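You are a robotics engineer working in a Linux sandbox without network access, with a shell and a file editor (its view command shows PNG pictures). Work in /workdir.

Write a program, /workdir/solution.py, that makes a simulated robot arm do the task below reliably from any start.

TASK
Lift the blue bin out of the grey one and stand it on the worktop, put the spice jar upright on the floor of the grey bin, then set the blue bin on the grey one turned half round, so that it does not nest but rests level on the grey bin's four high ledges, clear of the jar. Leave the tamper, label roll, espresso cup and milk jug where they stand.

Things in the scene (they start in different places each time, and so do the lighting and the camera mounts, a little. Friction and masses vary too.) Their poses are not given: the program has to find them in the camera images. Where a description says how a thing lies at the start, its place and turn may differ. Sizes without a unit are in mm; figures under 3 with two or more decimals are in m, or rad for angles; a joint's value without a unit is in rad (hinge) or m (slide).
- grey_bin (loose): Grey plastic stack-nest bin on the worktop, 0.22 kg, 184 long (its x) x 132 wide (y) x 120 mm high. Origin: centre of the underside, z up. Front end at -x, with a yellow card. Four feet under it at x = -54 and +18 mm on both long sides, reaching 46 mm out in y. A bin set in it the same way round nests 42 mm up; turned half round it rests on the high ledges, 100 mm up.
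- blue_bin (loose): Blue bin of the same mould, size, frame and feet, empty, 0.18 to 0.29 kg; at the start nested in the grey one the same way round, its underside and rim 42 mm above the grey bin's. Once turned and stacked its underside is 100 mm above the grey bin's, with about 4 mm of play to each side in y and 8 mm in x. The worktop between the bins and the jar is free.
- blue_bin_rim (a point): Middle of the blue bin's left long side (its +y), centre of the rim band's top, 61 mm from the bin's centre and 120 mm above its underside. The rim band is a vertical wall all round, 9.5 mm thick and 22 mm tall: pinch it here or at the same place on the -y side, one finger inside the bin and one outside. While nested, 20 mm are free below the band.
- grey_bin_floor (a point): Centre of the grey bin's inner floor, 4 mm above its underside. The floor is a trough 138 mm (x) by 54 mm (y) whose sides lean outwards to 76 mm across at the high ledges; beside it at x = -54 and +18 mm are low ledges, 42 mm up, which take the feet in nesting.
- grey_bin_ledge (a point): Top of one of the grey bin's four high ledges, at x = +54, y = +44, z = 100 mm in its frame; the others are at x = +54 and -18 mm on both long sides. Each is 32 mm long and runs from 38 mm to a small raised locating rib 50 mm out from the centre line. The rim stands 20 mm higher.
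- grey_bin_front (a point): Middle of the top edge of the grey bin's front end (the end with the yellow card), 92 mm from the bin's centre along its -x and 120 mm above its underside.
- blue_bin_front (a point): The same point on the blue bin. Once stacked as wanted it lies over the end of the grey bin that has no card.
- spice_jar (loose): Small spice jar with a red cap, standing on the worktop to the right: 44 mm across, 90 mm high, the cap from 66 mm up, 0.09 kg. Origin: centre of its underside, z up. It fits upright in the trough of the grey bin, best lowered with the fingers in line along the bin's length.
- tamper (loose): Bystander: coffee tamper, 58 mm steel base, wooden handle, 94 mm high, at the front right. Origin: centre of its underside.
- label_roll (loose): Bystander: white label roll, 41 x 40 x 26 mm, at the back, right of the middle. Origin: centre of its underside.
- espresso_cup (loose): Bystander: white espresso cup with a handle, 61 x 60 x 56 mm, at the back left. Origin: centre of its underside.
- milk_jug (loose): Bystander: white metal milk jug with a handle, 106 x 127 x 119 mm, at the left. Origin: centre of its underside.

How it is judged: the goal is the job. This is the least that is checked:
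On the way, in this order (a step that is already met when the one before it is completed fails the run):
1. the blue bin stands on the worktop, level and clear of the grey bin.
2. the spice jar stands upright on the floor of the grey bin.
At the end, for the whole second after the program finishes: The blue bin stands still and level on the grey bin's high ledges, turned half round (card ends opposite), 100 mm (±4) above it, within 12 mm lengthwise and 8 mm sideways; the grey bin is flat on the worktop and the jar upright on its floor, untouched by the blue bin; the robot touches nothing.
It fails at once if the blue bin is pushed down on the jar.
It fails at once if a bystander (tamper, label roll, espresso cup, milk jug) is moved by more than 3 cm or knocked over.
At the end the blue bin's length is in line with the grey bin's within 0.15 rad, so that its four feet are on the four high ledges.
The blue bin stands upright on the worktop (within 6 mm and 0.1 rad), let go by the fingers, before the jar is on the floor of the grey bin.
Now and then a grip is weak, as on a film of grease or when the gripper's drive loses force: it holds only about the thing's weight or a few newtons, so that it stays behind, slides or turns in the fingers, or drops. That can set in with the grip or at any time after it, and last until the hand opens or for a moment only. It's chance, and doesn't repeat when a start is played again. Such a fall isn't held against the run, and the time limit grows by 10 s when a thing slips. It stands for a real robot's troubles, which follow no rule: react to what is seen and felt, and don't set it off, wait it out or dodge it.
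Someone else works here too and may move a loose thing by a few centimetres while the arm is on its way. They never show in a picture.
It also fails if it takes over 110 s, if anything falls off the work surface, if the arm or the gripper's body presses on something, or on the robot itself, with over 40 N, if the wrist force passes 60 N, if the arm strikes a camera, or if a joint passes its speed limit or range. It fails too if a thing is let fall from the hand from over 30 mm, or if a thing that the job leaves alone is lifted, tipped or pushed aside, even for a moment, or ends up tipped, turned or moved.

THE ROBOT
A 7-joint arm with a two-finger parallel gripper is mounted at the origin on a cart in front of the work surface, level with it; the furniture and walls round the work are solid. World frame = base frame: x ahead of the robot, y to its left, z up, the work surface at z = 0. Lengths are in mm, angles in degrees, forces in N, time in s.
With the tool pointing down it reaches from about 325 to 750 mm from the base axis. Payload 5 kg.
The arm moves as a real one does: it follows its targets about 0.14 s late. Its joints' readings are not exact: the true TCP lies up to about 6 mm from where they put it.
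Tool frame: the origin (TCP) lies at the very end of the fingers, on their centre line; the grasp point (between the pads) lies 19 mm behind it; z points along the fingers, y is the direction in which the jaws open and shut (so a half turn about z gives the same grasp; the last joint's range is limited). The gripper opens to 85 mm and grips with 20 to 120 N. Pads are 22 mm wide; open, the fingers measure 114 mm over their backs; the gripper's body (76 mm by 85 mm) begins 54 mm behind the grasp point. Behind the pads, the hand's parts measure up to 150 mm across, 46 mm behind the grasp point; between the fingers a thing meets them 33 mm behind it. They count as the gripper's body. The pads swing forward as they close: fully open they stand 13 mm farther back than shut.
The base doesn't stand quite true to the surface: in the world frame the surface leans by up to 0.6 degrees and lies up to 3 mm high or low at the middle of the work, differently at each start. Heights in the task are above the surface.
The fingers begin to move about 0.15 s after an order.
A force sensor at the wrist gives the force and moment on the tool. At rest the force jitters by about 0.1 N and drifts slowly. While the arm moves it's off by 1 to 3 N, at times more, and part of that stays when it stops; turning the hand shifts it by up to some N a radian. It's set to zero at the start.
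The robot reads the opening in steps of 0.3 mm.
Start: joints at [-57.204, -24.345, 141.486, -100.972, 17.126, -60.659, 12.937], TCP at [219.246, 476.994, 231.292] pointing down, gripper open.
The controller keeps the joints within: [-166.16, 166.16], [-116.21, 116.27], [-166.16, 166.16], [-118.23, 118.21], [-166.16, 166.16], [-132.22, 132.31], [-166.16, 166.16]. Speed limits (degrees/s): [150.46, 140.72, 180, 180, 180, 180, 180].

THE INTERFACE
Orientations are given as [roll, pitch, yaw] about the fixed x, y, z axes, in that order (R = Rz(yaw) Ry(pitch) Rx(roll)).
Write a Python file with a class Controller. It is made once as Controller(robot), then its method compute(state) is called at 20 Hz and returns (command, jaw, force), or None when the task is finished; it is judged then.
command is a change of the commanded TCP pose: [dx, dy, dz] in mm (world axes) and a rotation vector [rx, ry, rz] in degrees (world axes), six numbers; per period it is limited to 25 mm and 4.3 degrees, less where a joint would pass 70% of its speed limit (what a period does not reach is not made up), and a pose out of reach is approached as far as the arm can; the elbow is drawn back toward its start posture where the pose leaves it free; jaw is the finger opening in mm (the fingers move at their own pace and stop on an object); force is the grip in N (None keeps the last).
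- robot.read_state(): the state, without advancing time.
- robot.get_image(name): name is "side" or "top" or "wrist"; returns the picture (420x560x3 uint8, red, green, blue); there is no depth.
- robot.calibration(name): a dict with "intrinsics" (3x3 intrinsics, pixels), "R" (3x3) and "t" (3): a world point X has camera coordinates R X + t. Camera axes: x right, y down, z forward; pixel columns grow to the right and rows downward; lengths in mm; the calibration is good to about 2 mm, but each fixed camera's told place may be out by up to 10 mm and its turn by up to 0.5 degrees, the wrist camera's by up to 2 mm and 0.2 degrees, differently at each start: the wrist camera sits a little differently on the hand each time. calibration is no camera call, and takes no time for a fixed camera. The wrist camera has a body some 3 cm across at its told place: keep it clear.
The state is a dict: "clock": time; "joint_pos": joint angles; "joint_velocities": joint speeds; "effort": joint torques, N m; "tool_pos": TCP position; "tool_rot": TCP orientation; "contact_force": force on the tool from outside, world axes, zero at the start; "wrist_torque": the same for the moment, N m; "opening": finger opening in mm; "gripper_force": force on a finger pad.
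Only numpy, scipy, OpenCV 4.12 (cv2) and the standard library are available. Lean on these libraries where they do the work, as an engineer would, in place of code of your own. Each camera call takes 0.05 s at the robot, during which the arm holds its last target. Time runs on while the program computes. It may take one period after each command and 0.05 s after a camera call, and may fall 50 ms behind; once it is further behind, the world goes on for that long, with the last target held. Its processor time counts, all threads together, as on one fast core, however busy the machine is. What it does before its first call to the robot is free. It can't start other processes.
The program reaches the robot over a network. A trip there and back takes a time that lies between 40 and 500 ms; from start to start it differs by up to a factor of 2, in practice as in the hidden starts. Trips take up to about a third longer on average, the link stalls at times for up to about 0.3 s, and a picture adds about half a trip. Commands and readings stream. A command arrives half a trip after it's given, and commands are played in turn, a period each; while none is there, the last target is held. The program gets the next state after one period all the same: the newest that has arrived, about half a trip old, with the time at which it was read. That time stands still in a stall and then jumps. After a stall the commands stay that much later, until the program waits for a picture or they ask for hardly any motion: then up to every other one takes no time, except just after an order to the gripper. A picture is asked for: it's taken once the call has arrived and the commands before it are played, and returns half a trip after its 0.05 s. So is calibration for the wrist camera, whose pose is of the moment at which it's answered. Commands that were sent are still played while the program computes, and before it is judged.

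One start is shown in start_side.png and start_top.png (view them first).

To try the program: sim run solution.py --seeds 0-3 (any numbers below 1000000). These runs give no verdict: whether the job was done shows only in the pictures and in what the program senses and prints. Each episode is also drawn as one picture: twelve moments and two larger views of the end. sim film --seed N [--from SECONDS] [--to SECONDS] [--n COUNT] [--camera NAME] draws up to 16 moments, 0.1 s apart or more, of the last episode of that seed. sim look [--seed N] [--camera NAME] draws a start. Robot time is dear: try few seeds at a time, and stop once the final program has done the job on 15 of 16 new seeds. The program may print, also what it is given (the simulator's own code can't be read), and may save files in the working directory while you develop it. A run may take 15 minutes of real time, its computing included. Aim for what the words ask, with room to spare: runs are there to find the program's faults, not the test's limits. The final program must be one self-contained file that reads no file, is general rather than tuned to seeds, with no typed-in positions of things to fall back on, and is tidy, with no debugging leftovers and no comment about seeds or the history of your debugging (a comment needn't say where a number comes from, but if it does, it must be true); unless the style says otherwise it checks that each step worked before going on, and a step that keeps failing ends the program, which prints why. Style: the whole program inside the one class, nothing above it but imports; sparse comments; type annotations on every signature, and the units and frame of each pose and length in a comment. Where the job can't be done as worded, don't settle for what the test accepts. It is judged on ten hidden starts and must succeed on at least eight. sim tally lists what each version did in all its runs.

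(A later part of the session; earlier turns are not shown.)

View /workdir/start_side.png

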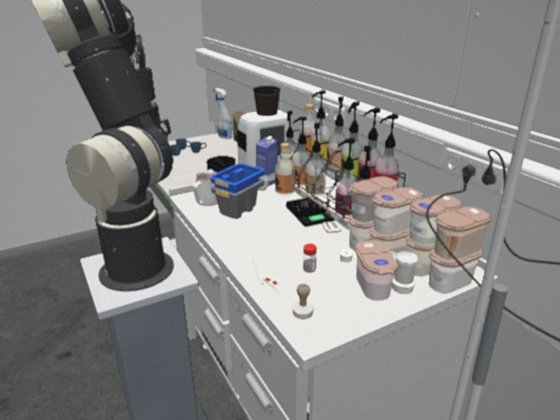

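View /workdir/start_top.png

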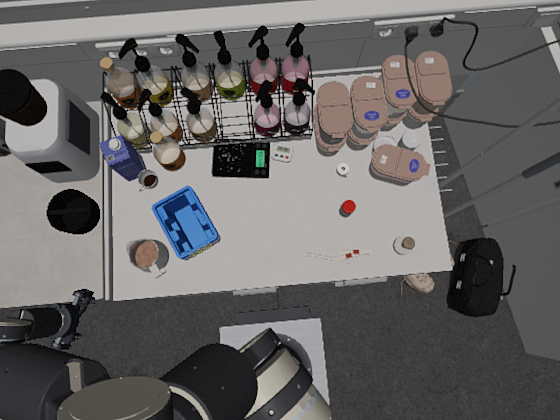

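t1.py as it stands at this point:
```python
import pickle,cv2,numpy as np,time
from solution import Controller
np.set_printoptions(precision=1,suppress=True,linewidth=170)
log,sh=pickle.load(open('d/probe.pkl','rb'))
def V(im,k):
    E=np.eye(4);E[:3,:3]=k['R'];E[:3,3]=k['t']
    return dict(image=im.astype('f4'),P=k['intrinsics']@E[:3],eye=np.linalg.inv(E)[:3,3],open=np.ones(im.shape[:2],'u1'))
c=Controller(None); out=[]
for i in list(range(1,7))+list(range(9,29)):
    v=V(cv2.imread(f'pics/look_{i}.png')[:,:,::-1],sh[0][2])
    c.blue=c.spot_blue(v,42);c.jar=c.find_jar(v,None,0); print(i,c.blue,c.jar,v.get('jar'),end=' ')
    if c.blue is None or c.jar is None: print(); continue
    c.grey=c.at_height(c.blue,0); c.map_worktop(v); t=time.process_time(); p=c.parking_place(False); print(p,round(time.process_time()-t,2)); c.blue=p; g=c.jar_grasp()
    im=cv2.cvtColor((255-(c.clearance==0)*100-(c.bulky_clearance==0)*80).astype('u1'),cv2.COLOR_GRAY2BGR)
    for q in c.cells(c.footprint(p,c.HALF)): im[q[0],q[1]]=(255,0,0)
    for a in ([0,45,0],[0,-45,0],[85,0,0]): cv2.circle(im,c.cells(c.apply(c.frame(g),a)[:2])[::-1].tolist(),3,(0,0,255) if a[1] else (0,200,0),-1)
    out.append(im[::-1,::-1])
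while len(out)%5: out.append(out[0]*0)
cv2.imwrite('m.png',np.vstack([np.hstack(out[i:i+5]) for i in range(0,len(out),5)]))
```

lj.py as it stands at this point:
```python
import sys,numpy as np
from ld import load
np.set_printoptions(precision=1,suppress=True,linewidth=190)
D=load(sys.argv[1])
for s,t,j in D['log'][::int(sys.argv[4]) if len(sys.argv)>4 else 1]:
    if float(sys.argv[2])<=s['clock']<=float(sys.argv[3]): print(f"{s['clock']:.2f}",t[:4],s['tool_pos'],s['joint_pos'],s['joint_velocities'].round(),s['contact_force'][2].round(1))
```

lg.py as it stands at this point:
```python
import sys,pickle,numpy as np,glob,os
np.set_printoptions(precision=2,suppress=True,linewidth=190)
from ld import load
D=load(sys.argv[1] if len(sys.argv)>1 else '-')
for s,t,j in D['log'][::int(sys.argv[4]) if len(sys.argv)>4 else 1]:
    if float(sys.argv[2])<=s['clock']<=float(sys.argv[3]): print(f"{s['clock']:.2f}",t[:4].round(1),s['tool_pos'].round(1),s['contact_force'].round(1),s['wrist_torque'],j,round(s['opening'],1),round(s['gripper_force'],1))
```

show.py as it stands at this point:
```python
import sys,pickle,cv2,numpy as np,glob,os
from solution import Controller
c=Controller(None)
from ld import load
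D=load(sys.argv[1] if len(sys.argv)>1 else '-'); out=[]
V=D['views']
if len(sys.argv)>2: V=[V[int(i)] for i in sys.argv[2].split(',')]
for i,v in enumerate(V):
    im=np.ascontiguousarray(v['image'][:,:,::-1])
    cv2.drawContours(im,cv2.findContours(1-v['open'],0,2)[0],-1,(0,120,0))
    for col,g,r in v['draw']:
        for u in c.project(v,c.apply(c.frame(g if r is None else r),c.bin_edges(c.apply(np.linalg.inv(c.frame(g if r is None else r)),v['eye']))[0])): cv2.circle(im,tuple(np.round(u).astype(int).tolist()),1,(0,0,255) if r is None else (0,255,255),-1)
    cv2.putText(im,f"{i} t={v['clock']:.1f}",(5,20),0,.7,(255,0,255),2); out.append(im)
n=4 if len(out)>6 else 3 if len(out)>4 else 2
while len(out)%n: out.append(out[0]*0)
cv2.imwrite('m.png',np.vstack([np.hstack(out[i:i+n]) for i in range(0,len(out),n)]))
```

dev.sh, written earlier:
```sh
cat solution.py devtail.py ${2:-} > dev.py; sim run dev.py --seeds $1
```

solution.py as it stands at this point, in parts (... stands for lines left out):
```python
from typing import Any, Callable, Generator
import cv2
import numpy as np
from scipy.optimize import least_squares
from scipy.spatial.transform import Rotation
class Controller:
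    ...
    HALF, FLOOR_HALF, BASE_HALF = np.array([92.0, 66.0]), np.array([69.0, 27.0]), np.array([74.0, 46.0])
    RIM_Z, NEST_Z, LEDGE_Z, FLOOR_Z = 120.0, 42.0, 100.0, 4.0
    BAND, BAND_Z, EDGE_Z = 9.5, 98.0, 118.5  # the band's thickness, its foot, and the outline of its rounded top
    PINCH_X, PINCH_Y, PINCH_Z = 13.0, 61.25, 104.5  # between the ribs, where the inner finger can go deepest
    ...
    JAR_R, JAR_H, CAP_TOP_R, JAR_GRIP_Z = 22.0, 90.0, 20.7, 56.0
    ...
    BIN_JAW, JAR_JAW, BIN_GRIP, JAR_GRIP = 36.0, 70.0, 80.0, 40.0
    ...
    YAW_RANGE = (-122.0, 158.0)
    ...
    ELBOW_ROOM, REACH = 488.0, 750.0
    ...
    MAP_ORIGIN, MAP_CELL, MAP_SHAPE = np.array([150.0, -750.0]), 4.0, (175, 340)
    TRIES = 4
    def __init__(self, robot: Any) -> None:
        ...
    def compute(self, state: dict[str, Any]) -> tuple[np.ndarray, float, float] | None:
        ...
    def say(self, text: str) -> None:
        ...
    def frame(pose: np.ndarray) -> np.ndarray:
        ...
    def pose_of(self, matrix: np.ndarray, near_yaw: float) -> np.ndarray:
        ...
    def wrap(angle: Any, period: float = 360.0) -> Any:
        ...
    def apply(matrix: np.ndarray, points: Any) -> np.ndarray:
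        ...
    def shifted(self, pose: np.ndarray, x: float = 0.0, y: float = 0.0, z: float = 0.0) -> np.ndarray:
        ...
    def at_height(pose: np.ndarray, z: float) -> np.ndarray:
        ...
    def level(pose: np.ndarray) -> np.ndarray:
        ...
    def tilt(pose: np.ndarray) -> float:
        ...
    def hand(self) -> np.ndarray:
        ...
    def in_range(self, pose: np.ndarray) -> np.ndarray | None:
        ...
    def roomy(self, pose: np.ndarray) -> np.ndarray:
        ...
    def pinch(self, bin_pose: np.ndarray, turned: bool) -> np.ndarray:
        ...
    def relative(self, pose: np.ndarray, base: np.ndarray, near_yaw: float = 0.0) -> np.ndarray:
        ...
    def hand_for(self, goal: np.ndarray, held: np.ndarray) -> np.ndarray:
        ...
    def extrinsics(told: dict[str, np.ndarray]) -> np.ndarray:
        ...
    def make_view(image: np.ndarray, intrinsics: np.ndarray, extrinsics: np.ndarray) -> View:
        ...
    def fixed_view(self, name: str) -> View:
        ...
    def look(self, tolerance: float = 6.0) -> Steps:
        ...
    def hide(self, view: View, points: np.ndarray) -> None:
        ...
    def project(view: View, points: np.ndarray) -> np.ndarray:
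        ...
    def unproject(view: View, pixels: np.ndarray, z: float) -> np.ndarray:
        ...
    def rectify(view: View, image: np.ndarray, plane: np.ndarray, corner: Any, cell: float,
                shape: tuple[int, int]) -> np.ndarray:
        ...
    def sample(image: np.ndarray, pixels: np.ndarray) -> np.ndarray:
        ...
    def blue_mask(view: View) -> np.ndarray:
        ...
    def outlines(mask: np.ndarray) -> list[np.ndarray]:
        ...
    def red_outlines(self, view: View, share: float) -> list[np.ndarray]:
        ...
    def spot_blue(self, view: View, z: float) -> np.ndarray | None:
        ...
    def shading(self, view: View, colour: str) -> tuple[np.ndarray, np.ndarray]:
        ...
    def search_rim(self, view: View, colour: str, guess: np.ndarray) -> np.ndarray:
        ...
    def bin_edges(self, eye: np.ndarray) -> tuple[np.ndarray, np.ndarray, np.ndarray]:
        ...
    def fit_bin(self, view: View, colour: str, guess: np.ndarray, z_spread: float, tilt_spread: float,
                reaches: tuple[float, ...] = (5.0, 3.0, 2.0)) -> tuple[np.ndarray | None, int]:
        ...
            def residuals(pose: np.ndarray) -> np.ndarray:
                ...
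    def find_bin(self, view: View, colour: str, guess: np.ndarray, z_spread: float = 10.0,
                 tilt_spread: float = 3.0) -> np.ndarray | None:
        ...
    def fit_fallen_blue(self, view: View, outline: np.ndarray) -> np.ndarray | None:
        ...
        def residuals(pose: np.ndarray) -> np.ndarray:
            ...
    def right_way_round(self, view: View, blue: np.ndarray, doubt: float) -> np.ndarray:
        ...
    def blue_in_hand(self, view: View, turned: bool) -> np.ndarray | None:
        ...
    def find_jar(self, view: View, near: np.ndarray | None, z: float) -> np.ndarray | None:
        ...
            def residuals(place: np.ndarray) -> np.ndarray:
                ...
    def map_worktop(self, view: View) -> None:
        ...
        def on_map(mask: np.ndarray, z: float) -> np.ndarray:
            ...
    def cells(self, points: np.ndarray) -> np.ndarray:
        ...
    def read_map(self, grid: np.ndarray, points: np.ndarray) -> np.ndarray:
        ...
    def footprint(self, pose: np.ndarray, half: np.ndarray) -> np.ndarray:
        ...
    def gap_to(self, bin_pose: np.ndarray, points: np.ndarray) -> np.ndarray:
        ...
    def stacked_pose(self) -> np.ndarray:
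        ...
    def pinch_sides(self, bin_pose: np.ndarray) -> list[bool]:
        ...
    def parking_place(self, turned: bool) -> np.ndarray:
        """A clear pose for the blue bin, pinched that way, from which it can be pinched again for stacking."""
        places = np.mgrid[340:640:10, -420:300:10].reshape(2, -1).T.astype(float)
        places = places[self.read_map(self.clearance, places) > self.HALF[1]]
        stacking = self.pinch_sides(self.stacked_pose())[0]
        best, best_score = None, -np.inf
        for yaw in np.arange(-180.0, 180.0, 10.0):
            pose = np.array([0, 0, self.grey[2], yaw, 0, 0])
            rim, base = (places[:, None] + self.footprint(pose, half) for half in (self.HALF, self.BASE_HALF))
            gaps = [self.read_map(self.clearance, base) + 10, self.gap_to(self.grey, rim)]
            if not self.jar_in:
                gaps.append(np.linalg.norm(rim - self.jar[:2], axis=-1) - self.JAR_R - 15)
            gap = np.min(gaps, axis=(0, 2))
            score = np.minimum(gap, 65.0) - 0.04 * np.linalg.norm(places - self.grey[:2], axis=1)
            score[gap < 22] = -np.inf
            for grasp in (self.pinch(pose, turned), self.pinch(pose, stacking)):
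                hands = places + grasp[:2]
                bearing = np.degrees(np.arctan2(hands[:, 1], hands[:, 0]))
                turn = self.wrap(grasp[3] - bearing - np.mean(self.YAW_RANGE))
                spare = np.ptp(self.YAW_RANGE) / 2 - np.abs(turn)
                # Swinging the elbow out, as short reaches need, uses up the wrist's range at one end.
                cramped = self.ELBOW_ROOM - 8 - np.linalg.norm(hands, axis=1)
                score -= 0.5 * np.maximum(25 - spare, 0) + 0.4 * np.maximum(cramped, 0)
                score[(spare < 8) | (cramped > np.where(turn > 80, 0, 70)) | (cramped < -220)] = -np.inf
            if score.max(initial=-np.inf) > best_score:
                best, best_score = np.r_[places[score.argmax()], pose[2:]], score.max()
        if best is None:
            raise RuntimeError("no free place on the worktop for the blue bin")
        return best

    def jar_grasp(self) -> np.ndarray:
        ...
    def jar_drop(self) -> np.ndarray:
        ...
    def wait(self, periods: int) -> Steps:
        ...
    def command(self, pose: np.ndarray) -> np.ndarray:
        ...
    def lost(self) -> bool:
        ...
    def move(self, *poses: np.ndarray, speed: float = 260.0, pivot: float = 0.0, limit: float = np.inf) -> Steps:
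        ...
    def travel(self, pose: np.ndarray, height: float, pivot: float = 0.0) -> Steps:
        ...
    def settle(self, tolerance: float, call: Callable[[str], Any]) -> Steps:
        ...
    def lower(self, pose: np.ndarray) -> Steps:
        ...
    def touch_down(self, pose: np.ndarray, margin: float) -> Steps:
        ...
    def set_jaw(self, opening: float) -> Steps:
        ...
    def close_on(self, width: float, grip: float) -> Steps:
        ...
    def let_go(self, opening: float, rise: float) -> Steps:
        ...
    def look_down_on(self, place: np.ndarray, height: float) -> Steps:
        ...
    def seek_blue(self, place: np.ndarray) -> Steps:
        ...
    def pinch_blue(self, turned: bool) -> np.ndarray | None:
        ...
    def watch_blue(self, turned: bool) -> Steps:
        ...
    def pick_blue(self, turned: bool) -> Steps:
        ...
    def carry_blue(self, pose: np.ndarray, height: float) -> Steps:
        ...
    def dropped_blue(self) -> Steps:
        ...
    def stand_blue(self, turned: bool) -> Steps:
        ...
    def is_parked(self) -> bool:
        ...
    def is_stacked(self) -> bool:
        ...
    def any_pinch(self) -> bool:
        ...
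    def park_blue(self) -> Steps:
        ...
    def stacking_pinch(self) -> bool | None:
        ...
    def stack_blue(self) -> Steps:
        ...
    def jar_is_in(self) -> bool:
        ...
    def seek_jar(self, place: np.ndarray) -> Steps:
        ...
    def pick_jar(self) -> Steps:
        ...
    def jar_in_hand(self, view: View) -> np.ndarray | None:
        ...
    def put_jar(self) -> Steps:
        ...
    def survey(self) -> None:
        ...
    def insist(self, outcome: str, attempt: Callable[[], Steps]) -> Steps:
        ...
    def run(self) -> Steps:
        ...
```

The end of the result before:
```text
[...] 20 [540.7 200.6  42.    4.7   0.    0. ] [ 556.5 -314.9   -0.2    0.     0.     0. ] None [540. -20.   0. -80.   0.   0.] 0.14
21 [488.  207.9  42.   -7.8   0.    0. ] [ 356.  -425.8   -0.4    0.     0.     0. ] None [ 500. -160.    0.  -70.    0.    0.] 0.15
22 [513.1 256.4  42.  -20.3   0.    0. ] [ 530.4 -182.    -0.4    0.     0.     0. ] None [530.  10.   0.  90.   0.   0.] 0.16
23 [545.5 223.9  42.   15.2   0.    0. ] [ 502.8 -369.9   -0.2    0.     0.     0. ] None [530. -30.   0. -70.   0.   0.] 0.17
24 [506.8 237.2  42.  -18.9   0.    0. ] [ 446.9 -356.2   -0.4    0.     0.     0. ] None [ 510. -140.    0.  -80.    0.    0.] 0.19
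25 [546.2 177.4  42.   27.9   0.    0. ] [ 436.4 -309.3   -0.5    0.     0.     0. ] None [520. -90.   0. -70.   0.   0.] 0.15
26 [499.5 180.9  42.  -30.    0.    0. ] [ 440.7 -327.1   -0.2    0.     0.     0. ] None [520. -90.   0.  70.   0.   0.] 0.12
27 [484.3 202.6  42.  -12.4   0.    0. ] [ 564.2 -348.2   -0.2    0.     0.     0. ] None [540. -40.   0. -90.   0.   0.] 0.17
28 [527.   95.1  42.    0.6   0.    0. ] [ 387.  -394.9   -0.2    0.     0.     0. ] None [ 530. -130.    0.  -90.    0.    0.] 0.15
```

```bash
cd /workdir; sed -i 's/65.0) - 0.04 \* np.linalg.norm(places/60.0) - 0.08 * np.linalg.norm(places/; s/0.4 \* np.maximum(cramped, 0)/0.15 * np.maximum(cramped, 0)/' solution.py; python3 t1.py | cut -c1-200 | awk -F'None' '{printf "%s;", $2}'; echo; bash dev.sh 0-2
```

```text
 [540. -60.   0. -80.   0.   0.] 0.12; [540.  90.   0. -80.   0.   0.] 0.21; [540. -10.   0. -90.   0.   0.] 0.15; [ 510. -140.    0.  -80.    0.    0.] 0.1; [ 450. -150.    0.   80.    0.    0.] 0.12; [520.  30.   0.  90.   0.   0.] 0.17; [540.  40.   0.  90.   0.   0.] 0.17; [540. -50.   0. -80.   0.   0.] 0.11; [520.  10.   0.  90.   0.   0.] 0.15; [ 510. -110.    0. -100.    0.    0.] 0.15; [510. -40.   0.  80.   0.   0.] 0.12; [500.  10.   0.  90.   0.   0.] 0.19; [530.  70.   0.  90.   0.   0.] 0.17; [ 530. -100.    0. -110.    0.    0.] 0.13; [510. -30.   0. -90.   0.   0.] 0.13; [530.  30.   0.  90.   0.   0.] 0.2; [550. -20.   0. -90.   0.   0.] 0.12; [540. -20.   0. -80.   0.   0.] 0.14; [530. -30.   0. -90.   0.   0.] 0.15; [520.  10.   0.  90.   0.   0.] 0.16; [530. -30.   0. -70.   0.   0.] 0.16; [510. -10.   0. -90.   0.   0.] 0.19; [520. -80.   0. -70.   0.   0.] 0.14; [510. -90.   0. -60.   0.   0.] 0.13; [540. -40.   0. -90.   0.   0.] 0.18; [ 530. -130.    0.  -90.    0.    0.] 0.15;
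seed 0: ran (57.63 s, 0.19 s of it while the program computed)
  peaks (forces smoothed over 0.04 s; joint_speed as a share of its limit): {'wrist_N': 14.27, 'joint_speed': 0.55}
  printed:
    tag 1842920_39
      3.1 s  blue [451.3 164.2  43.7 -33.6   1.1   0.2]
      3.1 s  ledges [164.  85.]
      4.6 s  blue [450.8 163.   44.  -33.7   0.8   0.3]
      6.8 s  closed 7.5 79.9
      8.0 s  in hand [ -13.2  -61.3 -103.6   -0.2    0.     0.5] 139
      8.0 s  park [540.  -50.    1.7 -70.    0.    0. ]
     11.5 s  in hand [ -13.7  -61.4 -103.9   -0.1   -0.     0.7] 139
     14.8 s  touch at 0.7
     17.0 s  blue [542.7 -50.5   1.2 -69.7   0.2  -0.8]
     17.0 s  ledges [178.  92.]
     17.0 s  the blue bin stands on the worktop
     17.0 s  jar in [ 286.7 -268.4   -1.7]
     18.8 s  jar [ 543.9 -216.2   -1.4    0.     0.     0. ]
     20.2 s  jar [ 542.1 -216.6   -2.2    0.     0.     0. ]
     22.1 s  closed 41.3 39.5
     23.4 s  jar in hand [  0.9  -0.3 -54.3]
     26.6 s  jar in hand [  1.7  -0.2 -53.6]
     26.6 s  grey [451.6 164.4   5.4 -33.7   0.7  -0.2]
     33.9 s  touch at -2.5
     36.3 s  grey [452.6 164.8   6.  -34.1   1.7  -0.2]
     36.3 s  jar in [18.1 -2.6  4.9]
     36.3 s  the jar stands in the grey bin
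     36.3 s  stacked [-195.3  127.9 -104.8  144.4   -0.6    0.5]
     38.4 s  blue [542.  -50.3   2.8 -69.8   1.   -0. ]
     38.4 s  ledges [168.  97.]
     39.9 s  blue [542.  -49.    2.8 -69.5   1.1  -0.1]
     42.0 s  closed 7.3 80.4
     43.3 s  in hand [  11.2  -61.8 -105.9  179.9   -0.1   -0.2] 146
     47.6 s  in hand [  11.1  -61.7 -105.5  179.9   -0.2   -0.2] 158
     47.6 s  grey [451.8 166.    6.  -33.3   1.7  -0.2]
     53.8 s  touch at -2.4
     56.2 s  blue [451.9 169.9 102.8 146.9   1.4   0.2]
     56.2 s  ledges [177. 113.]
     56.2 s  stacked [ 2.1 -3.3 -3.2  0.3 -1.1 -0.9]
     56.2 s  the blue bin rests on the ledges
     56.2 s  done
seed 1: ran (56.39 s, 0.33 s of it while the program computed)
  peaks (forces smoothed over 0.04 s; joint_speed as a share of its limit): {'wrist_N': 9.67, 'joint_speed': 0.65}
  printed:
    tag 1842972_74
      3.0 s  blue [535.7 311.8  39.2  15.4   0.4   0.1]
      3.0 s  ledges [163.  89.]
      4.6 s  blue [535.  310.   38.5  15.4   0.1   0.1]
      6.8 s  closed 7.8 78.7
      8.1 s  in hand [ -13.9  -59.4 -114.4   -0.2   -0.     0.6] 157
      9.8 s  the blue bin slid in the fingers
     11.3 s  blue [536.2 313.   40.3  15.5   0.6  -0.1]
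     11.3 s  ledges [164.  87.]
     12.8 s  blue [535.  311.5  39.3  15.6   0.3  -0.1]
     15.1 s  closed 7.5 78.3
     16.4 s  in hand [ -13.8  -60.1 -103.1   -0.2   -0.4    0.6] 141
     16.4 s  park [500.   70.   -1.7 -90.    0.    0. ]
     20.6 s  in hand [ -13.8  -60.1 -103.2   -0.2   -0.4    0.5] 141
     24.1 s  touch at 0.4
     26.5 s  blue [500.9  69.7  -1.4 -89.6  -0.2  -0.1]
     26.5 s  ledges [163.  94.]
     26.5 s  the blue bin stands on the worktop
     26.5 s  jar in [-258.  -638.7    1.7]
     29.3 s  jar [ 478.3 -384.8    0.4    0.     0.     0. ]
     30.8 s  off [-2.8  9.   4.4 -0.5 -1.  -0.4]
     32.1 s  off [-2.   8.5 -0.8  0.1 -1.5  0.3]
     33.3 s  off [-1.   8.4  1.1  0.  -1.5 -0.4]
     33.3 s  jar [ 472.7 -386.    -3.7    0.     0.     0. ]
     33.3 s  the hand does not reach the jar
     33.3 s  jar in [-242.2 -657.     2.1]
     34.8 s  jar [ 474.5 -385.9   -3.4    0.     0.     0. ]
     36.3 s  off [-0.9  9.3  1.8  0.  -1.4 -0.7]
     37.5 s  off [-2.7  8.7 -1.1 -0.  -1.8  0.6]
     38.7 s  off [-1.2  9.1  1.  -0.  -1.5 -0.3]
     38.7 s  jar [ 473.1 -385.9   -3.8    0.     0.     0. ]
     38.7 s  the hand does not reach the jar
     38.7 s  jar in [-246.2 -657.    -1.8]
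     40.3 s  jar [ 475.3 -385.8   -1.8    0.     0.     0. ]
     41.7 s  off [-0.5  9.   2.2  0.  -1.5 -0.9]
     42.9 s  off [-2.7  8.6 -1.2 -0.  -1.8  0.6]
     44.1 s  off [-1.1  9.   1.1 -0.1 -1.5 -0.4]
     44.1 s  jar [ 473.1 -386.1   -3.3    0.     0.     0. ]
     44.1 s  the hand does not reach the jar
     44.1 s  jar in [-245.4 -657.1   -0.1]
     45.6 s  jar [ 474.2 -386.4   -2.7    0.     0.     0. ]
     47.0 s  off [-1.2  9.2  1.9 -0.  -1.6 -0.7]
     48.3 s  off [-2.6  9.1 -0.9 -0.  -1.8  0.5]
     49.6 s  off [-0.8  9.6  1.4  0.1 -1.5 -0.5]
     49.6 s  jar [ 472.6 -386.2   -3.8    0.     0.     0. ]
     49.6 s  the hand does not reach the jar
     49.6 s  jar in [-246.6 -657.4   -1. ]
     51.1 s  jar [ 474.8 -386.    -2.3    0.     0.     0. ]
     52.5 s  off [-0.8  9.2  1.8  0.1 -1.5 -0.7]
     53.7 s  off [-2.8  8.7 -1.1 -0.  -1.8  0.6]
     55.0 s  off [-1.1  9.2  1.  -0.1 -1.5 -0.4]
     55.0 s  jar [ 473.1 -386.1   -3.5    0.     0.     0. ]
     55.0 s  the hand does not reach the jar
     55.0 s  giving up: still, after several tries, the hand does not reach the jar
seed 2: ran (65.71 s, 0.27 s of it while the program computed)
  peaks (forces smoothed over 0.04 s; joint_speed as a share of its limit): {'wrist_N': 15.52, 'joint_speed': 0.48}; upsets: ['spice_jar was moved 19 mm at 18.4 s']
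  printed:
    tag 1842955_34
      3.1 s  blue [512.3 224.4  40.4 -15.    0.7   0.2]
      3.1 s  ledges [174.  89.]
      4.5 s  blue [511.3 223.5  40.8 -15.1   0.4   0.2]
      6.6 s  closed 7.5 80.5
      7.8 s  in hand [ -13.5  -61.5 -103.3   -0.1   -0.3    0.3] 138
      7.8 s  park [ 520.   -10.    -1.6 -100.     0.     0. ]
     11.6 s  in hand [ -13.6  -61.9 -103.5   -0.3   -0.4    0.4] 138
     14.8 s  touch at 0.5
     17.0 s  blue [521.4  -7.8  -1.8 -99.8   1.3  -0.7]
     17.0 s  ledges [163.  69.]
     17.0 s  the blue bin stands on the worktop
     17.0 s  jar in [ 154.1 -485.4    1.6]
     19.0 s  jar [ 551.4 -294.5   -5.3    0.     0.     0. ]
     20.4 s  off [ 1.9  0.6  3.6  0.   0.2 -1.3]
     20.9 s  jar [ 550.8 -294.7   -5.2    0.     0.     0. ]
     22.7 s  closed 41.3 38.8
     23.9 s  jar in hand [  0.9   0.3 -56.5]
     28.1 s  jar in hand [  1.8   0.2 -55.7]
     28.1 s  grey [512.4 224.3   0.8 -15.1   0.5  -0.3]
     34.0 s  touch at -0.8
     36.5 s  grey [514.1 225.7   2.7 -15.2   1.3  -0.7]
     36.5 s  jar in [-0.7 -3.5  4.8]
     36.5 s  the jar stands in the grey bin
     36.5 s  stacked [ -68.1  223.5 -104.5   95.3   -1.4    0.3]
     38.3 s  blue [521.3 -10.4  -1.1 -99.9   1.4  -0.6]
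     38.3 s  ledges [174.  98.]
     39.8 s  off [ 0.9  0.2  4.3 -0.4  1.5  0.3]
     40.2 s  off [-0.  -1.   2.4 -0.1 -0.1  1. ]
     40.6 s  off [ 0.  -1.   2.4 -0.1 -0.   1. ]
     41.7 s  blue [521.5 -10.7  -1.2 -99.7   1.3  -0.8]
     44.2 s  closed 8.9 24.3
     45.5 s  in hand [  10.6  -60.9 -115.8  180.1    0.2   -1.1] 141
     47.0 s  the blue bin slid in the fingers
     47.0 s  stacked [ -68.9  226.2 -103.9   95.5   -1.4    0.4]
     48.4 s  blue [521.6 -12.3  -1.2 -99.8   1.4  -0.7]
     48.4 s  ledges [173.  97.]
     49.9 s  blue [520.6 -13.9  -1.9 -99.7   1.2  -0.7]
     52.0 s  closed 7.5 80.3
     53.3 s  in hand [  12.1  -62.3 -105.4  180.1   -0.4   -1. ] 142
     57.0 s  in hand [  10.8  -62.  -104.8  179.8   -0.6   -0.4] 143
     57.0 s  grey [512.6 226.8   2.7 -14.9   1.3  -0.7]
     62.2 s  touch at -2.2
     64.3 s  blue [511.8 228.8  99.6 165.    0.9   0.3]
     64.3 s  ledges [175. 112.]
     64.3 s  stacked [ 1.3 -1.8 -3.2 -0.1 -0.7 -0.5]
     64.3 s  the blue bin rests on the ledges
     64.3 s  done
seed 0 drawn, picture: /workdir/pics/film_7_0.png
seed 1 drawn, picture: /workdir/pics/film_7_1.png
seed 2 drawn, picture: /workdir/pics/film_7_2.png
3 run
```

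View /workdir/pics/film_7_0.png

```bash
cd /workdir; python3 lj.py 1842972_74 26.5 32 5; echo; python3 lj.py 1842955_34 37 42 5; echo; python3 lg.py 1842972_74 6.5 8.2 2;  python3 lg.py 1842955_34 43.5 45.6 2; python3 lg.py 1842920_39 26.6 34.3 5;  python3 show.py 1842920_39 9,10,14,15
```

View /workdir/m.png

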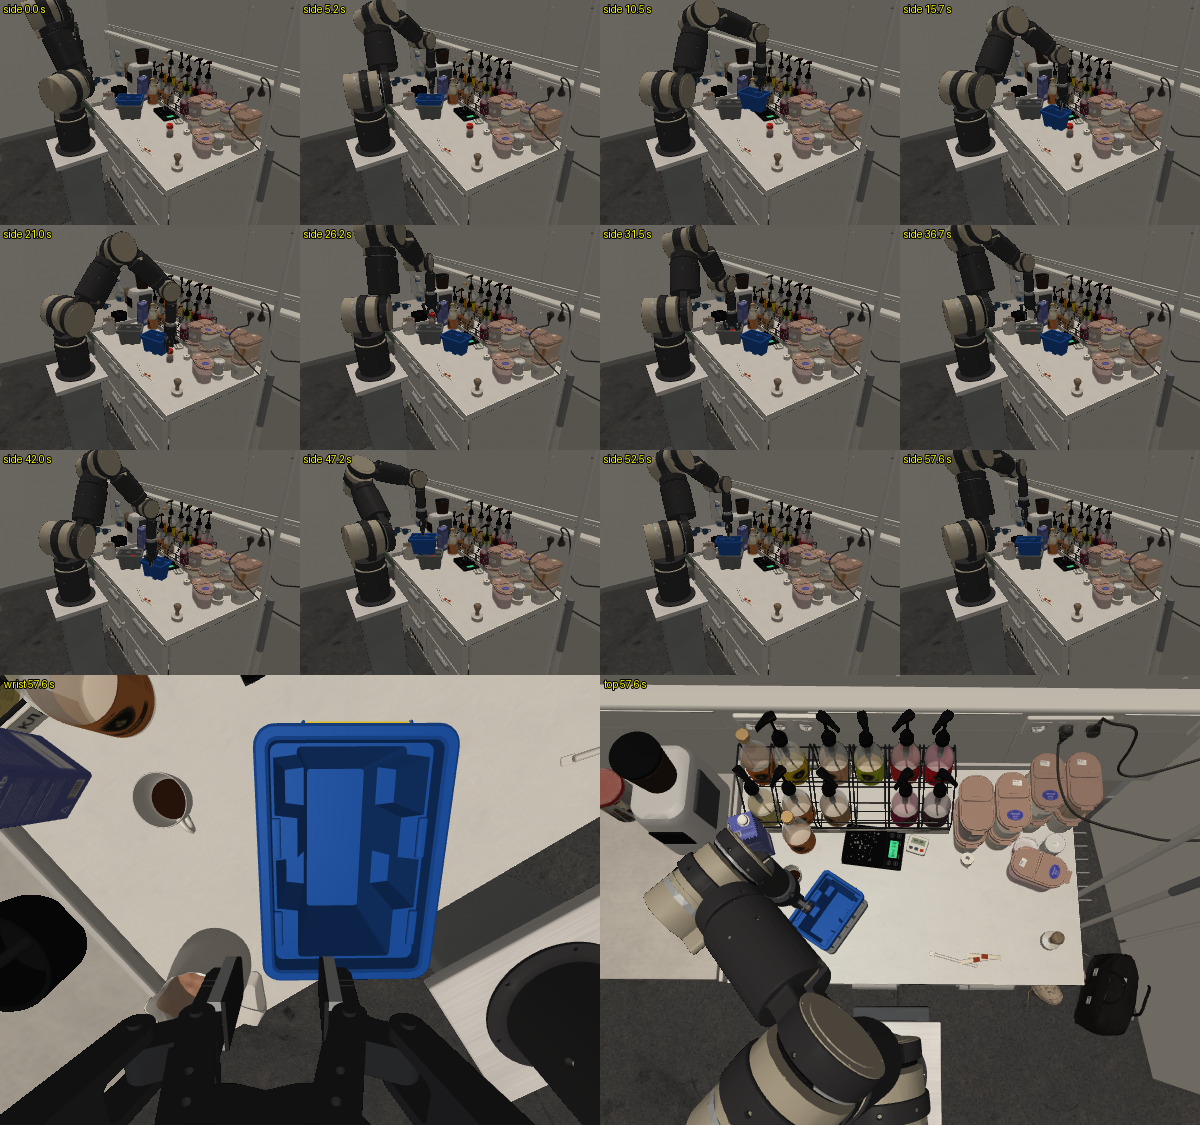

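```text
26.69 [542.2  54.3 206.5 -88.9] [546.4  71.7 208. ] [-119.8  -30.8  143.6  -96.5   20.7  -59.5  107.1] [ 0. -0.  0. -0.  0. -0.  0.] 0.2
26.94 [529.2  -3.1 202.2 -85.5] [544.8  68.8 207. ] [-120.   -30.7  143.7  -96.8   20.5  -59.4  106.6] [-3.  3.  2. -5. -2.  3. -8.] 0.9
27.20 [515.  -65.6 197.5 -81.8] [541.3  47.6 206.6] [-121.6  -29.4  144.1  -98.5   19.8  -58.4  103.9] [ -9.   6.   2. -11.  -5.   7. -20.] 1.0
27.43 [ 500.8 -128.1  192.9  -78. ] [529.1  -2.8 202.2] [-125.7  -27.2  144.9 -102.    18.3  -56.6   97.2] [-24.  11.   4. -14.  -6.   8. -34.] -0.9
27.68 [ 486.5 -190.7  188.2  -74.3] [515.3 -66.  198.7] [-132.3  -25.3  146.2 -104.6   17.   -55.    88.2] [-29.   4.   6.  -7.  -4.   5. -38.] 1.8
27.94 [ 472.3 -253.2  183.5  -70.5] [ 500.6 -130.5  193.7] [-140.4  -25.   147.8 -105.4   16.3  -54.1   78. ] [-34.  -1.   7.  -0.  -2.   2. -41.] 0.9
28.19 [ 458.2 -315.3  178.8  -66.8] [ 485.7 -193.3  189.1] [-149.3  -25.9  149.7 -104.3   16.   -53.8   67.5] [-37.  -6.   8.   8.  -1.   0. -42.] 0.0
28.43 [ 450.1 -351.2  176.2  -64.6] [ 472.4 -254.5  184.6] [-158.5  -28.   151.6 -101.6   16.   -54.2   57. ] [-37. -11.   6.  15.   2.  -3. -45.] -1.0
28.66 [ 449.6 -353.3  176.   -64.5] [ 459.2 -309.8  181.7] [-164.8  -31.9  148.8  -97.7   20.   -55.5   43.7] [-14. -27. -39.  20.  37. -10. -72.] 0.9
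28.94 [ 449.8 -353.5  175.7  -64.5] [ 445.9 -354.6  173.6] [-165.8  -40.3  138.3  -93.5   29.7  -58.4   28.3] [  0. -16. -15.   6.  15.  -5. -21.] 0.9
29.56 [ 460.  -364.7  161.7  -64.5] [ 449.7 -353.1  175.9] [-165.7  -40.5  137.4  -93.    30.9  -58.9   26.6] [ 0. -2. -0.  0.  0. -0. -0.] -0.1
29.80 [ 476.4 -382.6  128.2  -64.5] [ 454.  -354.   175.3] [-165.7  -41.7  136.1  -92.2   32.9  -59.3   24.9] [ -0. -15. -16.  10.  24.  -6. -21.] -0.2
30.05 [ 478.3 -384.8  114.4  -64.5] [ 470.1 -363.2  160.7] [-165.9  -52.5  125.4  -87.1   47.6  -64.7   13.5] [ -1. -78. -84.  29. 106. -50. -71.] 0.9
30.29 [ 478.3 -384.8  114.4  -64.5] [ 463.5 -382.2  114.4] [-166.   -69.2  112.9  -84.2   62.7  -70.8    4.1] [  0. -22.   2.   0.  20.  -1. -11.] -0.6
30.93 [ 475.9 -377.1  118.2  -64.7] [ 473.8 -376.1  115.9] [-166.1  -68.5  112.9  -84.4   64.5  -70.8    3. ] [-0. -2.  0. -0. -0.  0.  0.] -0.6
31.18 [ 478.  -383.6  115.   -64.5] [ 474.6 -375.7  116.2] [-166.1  -68.5  112.9  -84.4   64.6  -70.8    2.9] [-0. -0. -1.  0.  2.  0. -1.] -0.1
31.44 [ 478.3 -384.8  114.4  -64.5] [ 475.4 -375.7  115.6] [-166.1  -68.6  112.8  -84.3   64.8  -70.8    2.8] [-0. -2. -0.  1.  1.  0. -1.] 0.8
31.68 [ 478.3 -384.8  114.4  -64.5] [ 475.8 -376.2  113.2] [-166.1  -69.   112.8  -84.3   65.   -70.7    2.7] [-0. -1.  0.  0.  0.  0. -0.] -0.1

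37.23 [479.3  33.9 207.7  78.5] [489.7 115.1 208. ] [-108.2  -22.   143.8 -107.6   15.7  -55.4  -47.9] [-13.  19.  -4. -19.  -8.   6. -21.] -2.4
37.48 [472.5 -17.2 207.7  79.9] [481.9  54.2 209.3] [-111.9  -18.1  142.9 -111.8   13.7  -54.2  -53.8] [-17.  12.  -3. -14.  -7.   4. -25.] -0.4
37.59 [471.1 -27.5 207.7  80.2] [478.   26.  209.2] [-114.1  -16.8  142.5 -113.2   12.9  -53.8  -56.8] [-19.  10.  -2. -10.  -6.   2. -23.] 0.9
37.96 [471.1 -27.5 207.7  80.2] [471.7 -23.7 209. ] [-118.9  -15.3  142.4 -114.8   11.9  -53.4  -62.3] [-0. -1. -0. -0. -0.  0. -5.] 1.1
38.48 [469.4 -25.4 200.1  80.1] [471.1 -27.  207.8] [-119.2  -15.5  142.5 -114.9   11.8  -53.3  -63. ] [-0.  0.  0. -0. -0. -0. -0.] -0.3
38.73 [461.7 -16.2 163.2  80.1] [471.  -26.1 205.1] [-119.3  -15.6  142.7 -115.3   12.   -52.6  -63.1] [-1. -3.  3. -6.  5. 10. -1.] 0.2
38.98 [458.8 -12.7 138.7  80.1] [463.3 -15.2 178.3] [-118.9  -19.   142.3 -117.8   17.1  -47.8  -67.4] [ 17. -36. -44.  -6.  70.  17. -72.] -1.3
39.23 [458.8 -12.7 137.4  80.1] [457.8 -16.7 143.9] [-115.1  -31.6  132.6 -118.    32.   -45.2  -82.1] [  0. -33.  -4.  -0.  29.   5. -28.] -0.9
39.49 [458.8 -12.7 137.4  80.1] [458.8 -13.8 140.2] [-115.6  -32.3  132.4 -118.    34.5  -44.7  -84.6] [-1. 12. -1.  0.  1.  0. -1.] 0.8
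40.29 [458.8 -12.7 137.4  80.1] [458.8 -13.7 139.8] [-115.6  -32.5  132.3 -118.    34.6  -44.7  -84.7] [ 0. -0. -0.  0. -0. -0. -0.] -0.0
40.83 [458.8 -13.1 138.4  80.1] [458.8 -13.7 139.8] [-115.6  -32.5  132.3 -118.    34.6  -44.7  -84.7] [ 0. -0. -0. -0.  0.  0. -0.] -0.1
41.08 [458.8 -12.7 137.4  80.1] [459.4 -12.6 139.8] [-115.3  -32.8  131.6 -118.    35.6  -44.7  -85.8] [ 2. -5. -7. -0.  9. -0. -9.] -0.1
41.33 [458.8 -12.7 137.4  80.1] [459.  -13.  137.3] [-114.8  -34.4  130.3 -118.    37.5  -44.8  -87.7] [ 1. -3. -2.  0.  3. -0. -3.] -0.1
41.88 [458.8 -12.8 132.1  80.1] [459.3 -11.7 138. ] [-114.8  -34.2  130.2 -118.    37.7  -44.8  -88. ] [-0. -0. -0.  0. -0.  0. -0.] -0.2

6.57 [531.3 372.5 143.   15.4] [531.4 372.5 143.1] [-2.3 -0.2 -0.1] [-0.01  0.01 -0.01] 0.0 15.3 0.0
6.66 [531.3 372.5 143.   15.4] [531.5 372.6 143.2] [-3.4  1.1  7.4] [0.33 0.25 0.  ] 0.0 7.8 79.4
6.77 [531.3 372.5 143.1  15.4] [531.4 372.6 143.3] [-2.5  0.7  4.1] [0.28 0.08 0.01] 0.0 7.8 78.7
6.87 [531.3 372.5 144.3  15.4] [531.4 372.6 143.2] [-2.9  1.5  7.3] [0.39 0.16 0.01] 0.0 7.8 79.3
6.92 [531.3 372.5 147.1  15.4] [531.4 372.6 143.1] [-2.3  0.3  0.6] [ 0.19 -0.    0.01] 0.0 9.2 11.6
7.06 [531.3 372.5 150.9  15.4] [531.3 372.4 143. ] [-2.3  0.1  0.5] [ 0.14  0.04 -0.01] 0.0 9.5 5.6
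7.17 [531.3 372.5 153.8  15.4] [531.4 372.4 143. ] [-2.4 -0.1 -0.5] [0.09 0.04 0.  ] 0.0 9.5 5.5
7.27 [531.3 372.5 154.9  15.4] [531.5 372.3 143.5] [-2.1 -0.5 -0.6] [0.12 0.01 0.  ] 0.0 9.5 5.5
7.36 [531.3 372.5 155.   15.4] [531.  371.8 145.3] [-3.4 -0.3 -0.1] [ 0.12  0.04 -0.01] 0.0 9.5 5.2
7.44 [531.3 372.5 155.   15.4] [530.9 372.1 148.2] [-2.6 -0.3  0.3] [ 0.01  0.04 -0.01] 0.0 9.5 3.6
7.55 [531.3 372.5 155.   15.4] [531.5 372.2 152.5] [-2.7 -1.2 -0.2] [-0.01  0.02 -0.01] 0.0 9.5 4.6
7.64 [531.3 372.5 155.   15.4] [531.9 372.2 155. ] [-2.6 -0.9 -0.2] [-0.05 -0.01  0.01] 0.0 9.2 5.4
43.56 [458.9 -13.2 103.3  80.3] [459.7 -12.5 104. ] [0.1 0.1 0. ] [-0.02 -0.01  0.  ] 0.0 26.5 0.0
43.67 [458.9 -13.2 103.3  80.3] [459.6 -12.4 103.9] [ 0.6  0.1 -0.1] [-0.01 -0.03  0.01] 0.0 10.3 0.0
43.75 [458.9 -13.2 103.3  80.3] [459.7 -12.4 103.9] [-1.3  0.8 15.7] [0.09 0.09 0.04] 0.0 7.5 80.3
43.80 [458.9 -13.2 103.3  80.3] [459.7 -12.4 103.9] [-1.4  0.9 15.7] [0.08 0.08 0.02] 0.0 7.5 80.3
43.80 [458.9 -13.2 103.3  80.3] [459.7 -12.4 103.9] [-1.4  0.9 15.7] [0.08 0.08 0.02] 0.0 7.5 80.3
44.08 [458.9 -13.2 103.3  80.3] [459.7 -12.4 103.9] [0.7 0.2 0.4] [-0.01 -0.19 -0.  ] 0.0 8.9 24.4
44.17 [458.9 -13.2 103.4  80.3] [459.7 -12.4 103.9] [0.7 0.3 0.3] [-0.01 -0.18  0.01] 0.0 8.9 24.3
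44.28 [458.9 -13.2 104.3  80.3] [459.7 -12.4 103.9] [0.6 0.4 0.5] [ 0.   -0.18  0.  ] 0.0 8.9 24.3
44.38 [458.9 -13.2 106.7  80.3] [459.7 -12.4 103.9] [0.6 0.3 0.4] [-0.03 -0.17  0.01] 0.0 8.9 24.3
44.48 [458.9 -13.2 110.2  80.3] [459.7 -12.4 103.9] [0.6 0.2 0.3] [-0.03 -0.16  0.01] 0.0 8.9 24.3
44.58 [458.9 -13.2 113.3  80.3] [459.6 -12.3 104.3] [ 0.1  0.2 -0.9] [ 0.01 -0.1   0.  ] 0.0 8.9 24.1
44.67 [458.9 -13.2 114.9  80.3] [458.9 -12.9 106. ] [-0.   0.5 -2.4] [0.02 0.1  0.01] 0.0 8.9 23.8
44.77 [458.9 -13.2 115.3  80.3] [458.4 -13.4 109.5] [ 0.6 -0.  -1.3] [0.01 0.09 0.  ] 0.0 8.9 22.4
44.88 [458.9 -13.2 115.3  80.3] [458.2 -13.1 112.8] [-0.5  0.6 -1.1] [-0.01  0.06 -0.01] 0.0 8.9 20.5
44.97 [458.9 -13.2 115.3  80.3] [458.  -12.7 114.7] [-0.4 -0.4 -1.3] [-0.01  0.04 -0.02] 0.0 8.9 18.3
45.08 [458.9 -13.2 115.3  80.3] [457.6 -12.9 115.3] [ 0.   0.2 -1.2] [0.03 0.01 0.01] 0.0 8.6 23.7
45.17 [458.9 -13.2 115.1  80.3] [457.4 -13.1 115.3] [ 0.   0.3 -0.9] [0.03 0.01 0.03] 0.0 8.6 23.7
26.81 [454.1 135.8 204.3  56.4] [450.  128.5 208. ] [ 0.4 -0.4 -1.2] [-0.01 -0.03 -0.01] 0.0 41.3 40.6
26.92 [464.  150.5 196.7  56.3] [450.  128.7 208. ] [ 0.5 -0.1 -1.3] [-0.02 -0.02 -0.  ] 0.0 41.3 40.6
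27.30 [465.3 152.4 194.7  56.3] [453.7 135.6 202.9] [ 0.7 -0.9 -2.3] [-0.06 -0.01 -0.01] 0.0 41.3 40.6
27.56 [465.3 152.4 176.4  56.3] [463.  149.5 198.3] [ 0.8  0.3 -1.5] [ 0.02 -0.04  0.  ] 0.0 41.3 40.6
27.81 [465.3 152.4 144.8  56.3] [465.  152.1 193.8] [ 0.8  0.  -0.8] [-0.02 -0.01 -0.01] 0.0 41.3 40.6
28.05 [465.3 152.4 113.   56.3] [466.4 154.5 184. ] [ 0.7 -0.   0.8] [-0.   -0.02 -0.02] 0.0 41.3 40.6
28.31 [465.3 152.4  83.9  56.3] [465.3 152.7 149.5] [ 0.   0.4 -1.3] [-0.01 -0.01  0.  ] 0.0 41.3 40.6
28.42 [465.3 152.4  74.9  56.3] [465.2 152.6 135.6] [-1.1 -0.5  0.1] [ 0.   -0.03 -0.  ] 0.0 41.3 40.6
28.81 [465.3 152.4  72.7  56.3] [464.6 152.1  87.5] [ 0.6 -0.8 -1.4] [ 0.01 -0.03 -0.01] 0.0 41.3 40.5
29.03 [465.3 152.4  67.1  56.3] [465.3 151.7  76.8] [ 0.6  0.1 -1.2] [-0.02 -0.04  0.01] 0.0 41.3 40.6
29.30 [465.3 152.4  65.9  56.3] [465.6 153.6  75.5] [ 0.3 -0.2 -0.8] [-0.   -0.03  0.  ] 0.0 41.3 40.6
29.56 [465.3 152.4  65.9  56.3] [465.1 152.6  69.2] [ 0.4  0.3 -1.8] [ 0.   -0.01 -0.  ] 0.0 41.3 40.6
30.15 [465.3 152.4  65.5  56.3] [465.8 153.2  66.5] [ 0.4 -0.2 -0.9] [-0.01 -0.03 -0.01] 0.0 41.3 40.6
30.46 [465.3 152.4  65.   56.3] [465.4 152.7  66. ] [ 0.8 -0.2 -1. ] [-0.01 -0.05  0.  ] 0.0 41.3 40.6
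30.68 [465.3 152.4  64.9  56.3] [465.4 152.7  65.9] [ 0.6 -0.2 -0.9] [-0.01 -0.04 -0.01] 0.0 41.3 40.6
30.97 [465.3 152.4  64.1  56.3] [465.2 152.7  65.1] [ 0.6 -0.  -1. ] [ 0.   -0.02 -0.01] 0.0 41.3 40.6
31.22 [465.3 152.4  64.1  56.3] [465.4 152.7  65.2] [ 0.8 -0.1 -0.8] [ 0.02 -0.04 -0.  ] 0.0 41.3 40.6
31.48 [465.3 152.4  63.4  56.3] [465.1 152.6  64.4] [ 0.7  0.  -0.8] [-0.01 -0.03 -0.01] 0.0 41.3 40.6
31.72 [465.3 152.4  63.2  56.3] [465.4 152.7  64.3] [ 0.6  0.2 -1.1] [ 0.01 -0.03 -0.02] 0.0 41.3 40.6
31.82 [465.3 152.4  63.2  56.3] [465.5 152.9  64.3] [ 0.9  0.  -0.8] [-0.01 -0.02 -0.01] 0.0 41.3 40.6
32.21 [465.3 152.4  62.3  56.3] [465.4 152.6  63.3] [ 0.8 -0.1 -0.9] [-0.01 -0.02 -0.01] 0.0 41.3 40.6
32.45 [465.3 152.4  62.3  56.3] [465.4 152.8  63.5] [ 0.7 -0.  -1.1] [-0.02 -0.02  0.  ] 0.0 41.3 40.6
32.71 [465.3 152.4  61.6  56.3] [465.  152.4  62.5] [ 0.7 -0.1 -1.1] [ 0.   -0.01 -0.  ] 0.0 41.3 40.6
32.96 [465.3 152.4  61.4  56.3] [465.3 152.7  62.6] [ 0.7 -0.2 -1.2] [-0.   -0.02 -0.  ] 0.0 41.3 40.6
33.21 [465.3 152.4  60.9  56.3] [465.  152.6  61.9] [ 0.9  0.3 -0.9] [-0.01 -0.01 -0.01] 0.0 41.3 40.6
33.47 [465.3 152.4  60.5  56.3] [465.3 152.6  61.6] [ 0.4 -0.1 -0.6] [-0.01 -0.02 -0.  ] 0.0 41.3 40.6
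33.72 [465.3 152.4  60.3  56.3] [465.3 152.8  61.3] [ 0.7  0.1 -1. ] [-0.01 -0.03 -0.  ] 0.0 41.3 40.6
33.97 [465.3 152.4  60.5  56.3] [465.4 152.6  60.7] [-0.4  0.   2.2] [0.07 0.08 0.  ] 62.0 41.3 40.9
34.22 [465.3 152.4  60.5  56.3] [465.4 152.8  60.7] [ 0.6 -0.6  2.1] [-0.14 -0.13 -0.01] 62.0 41.3 40.8
```

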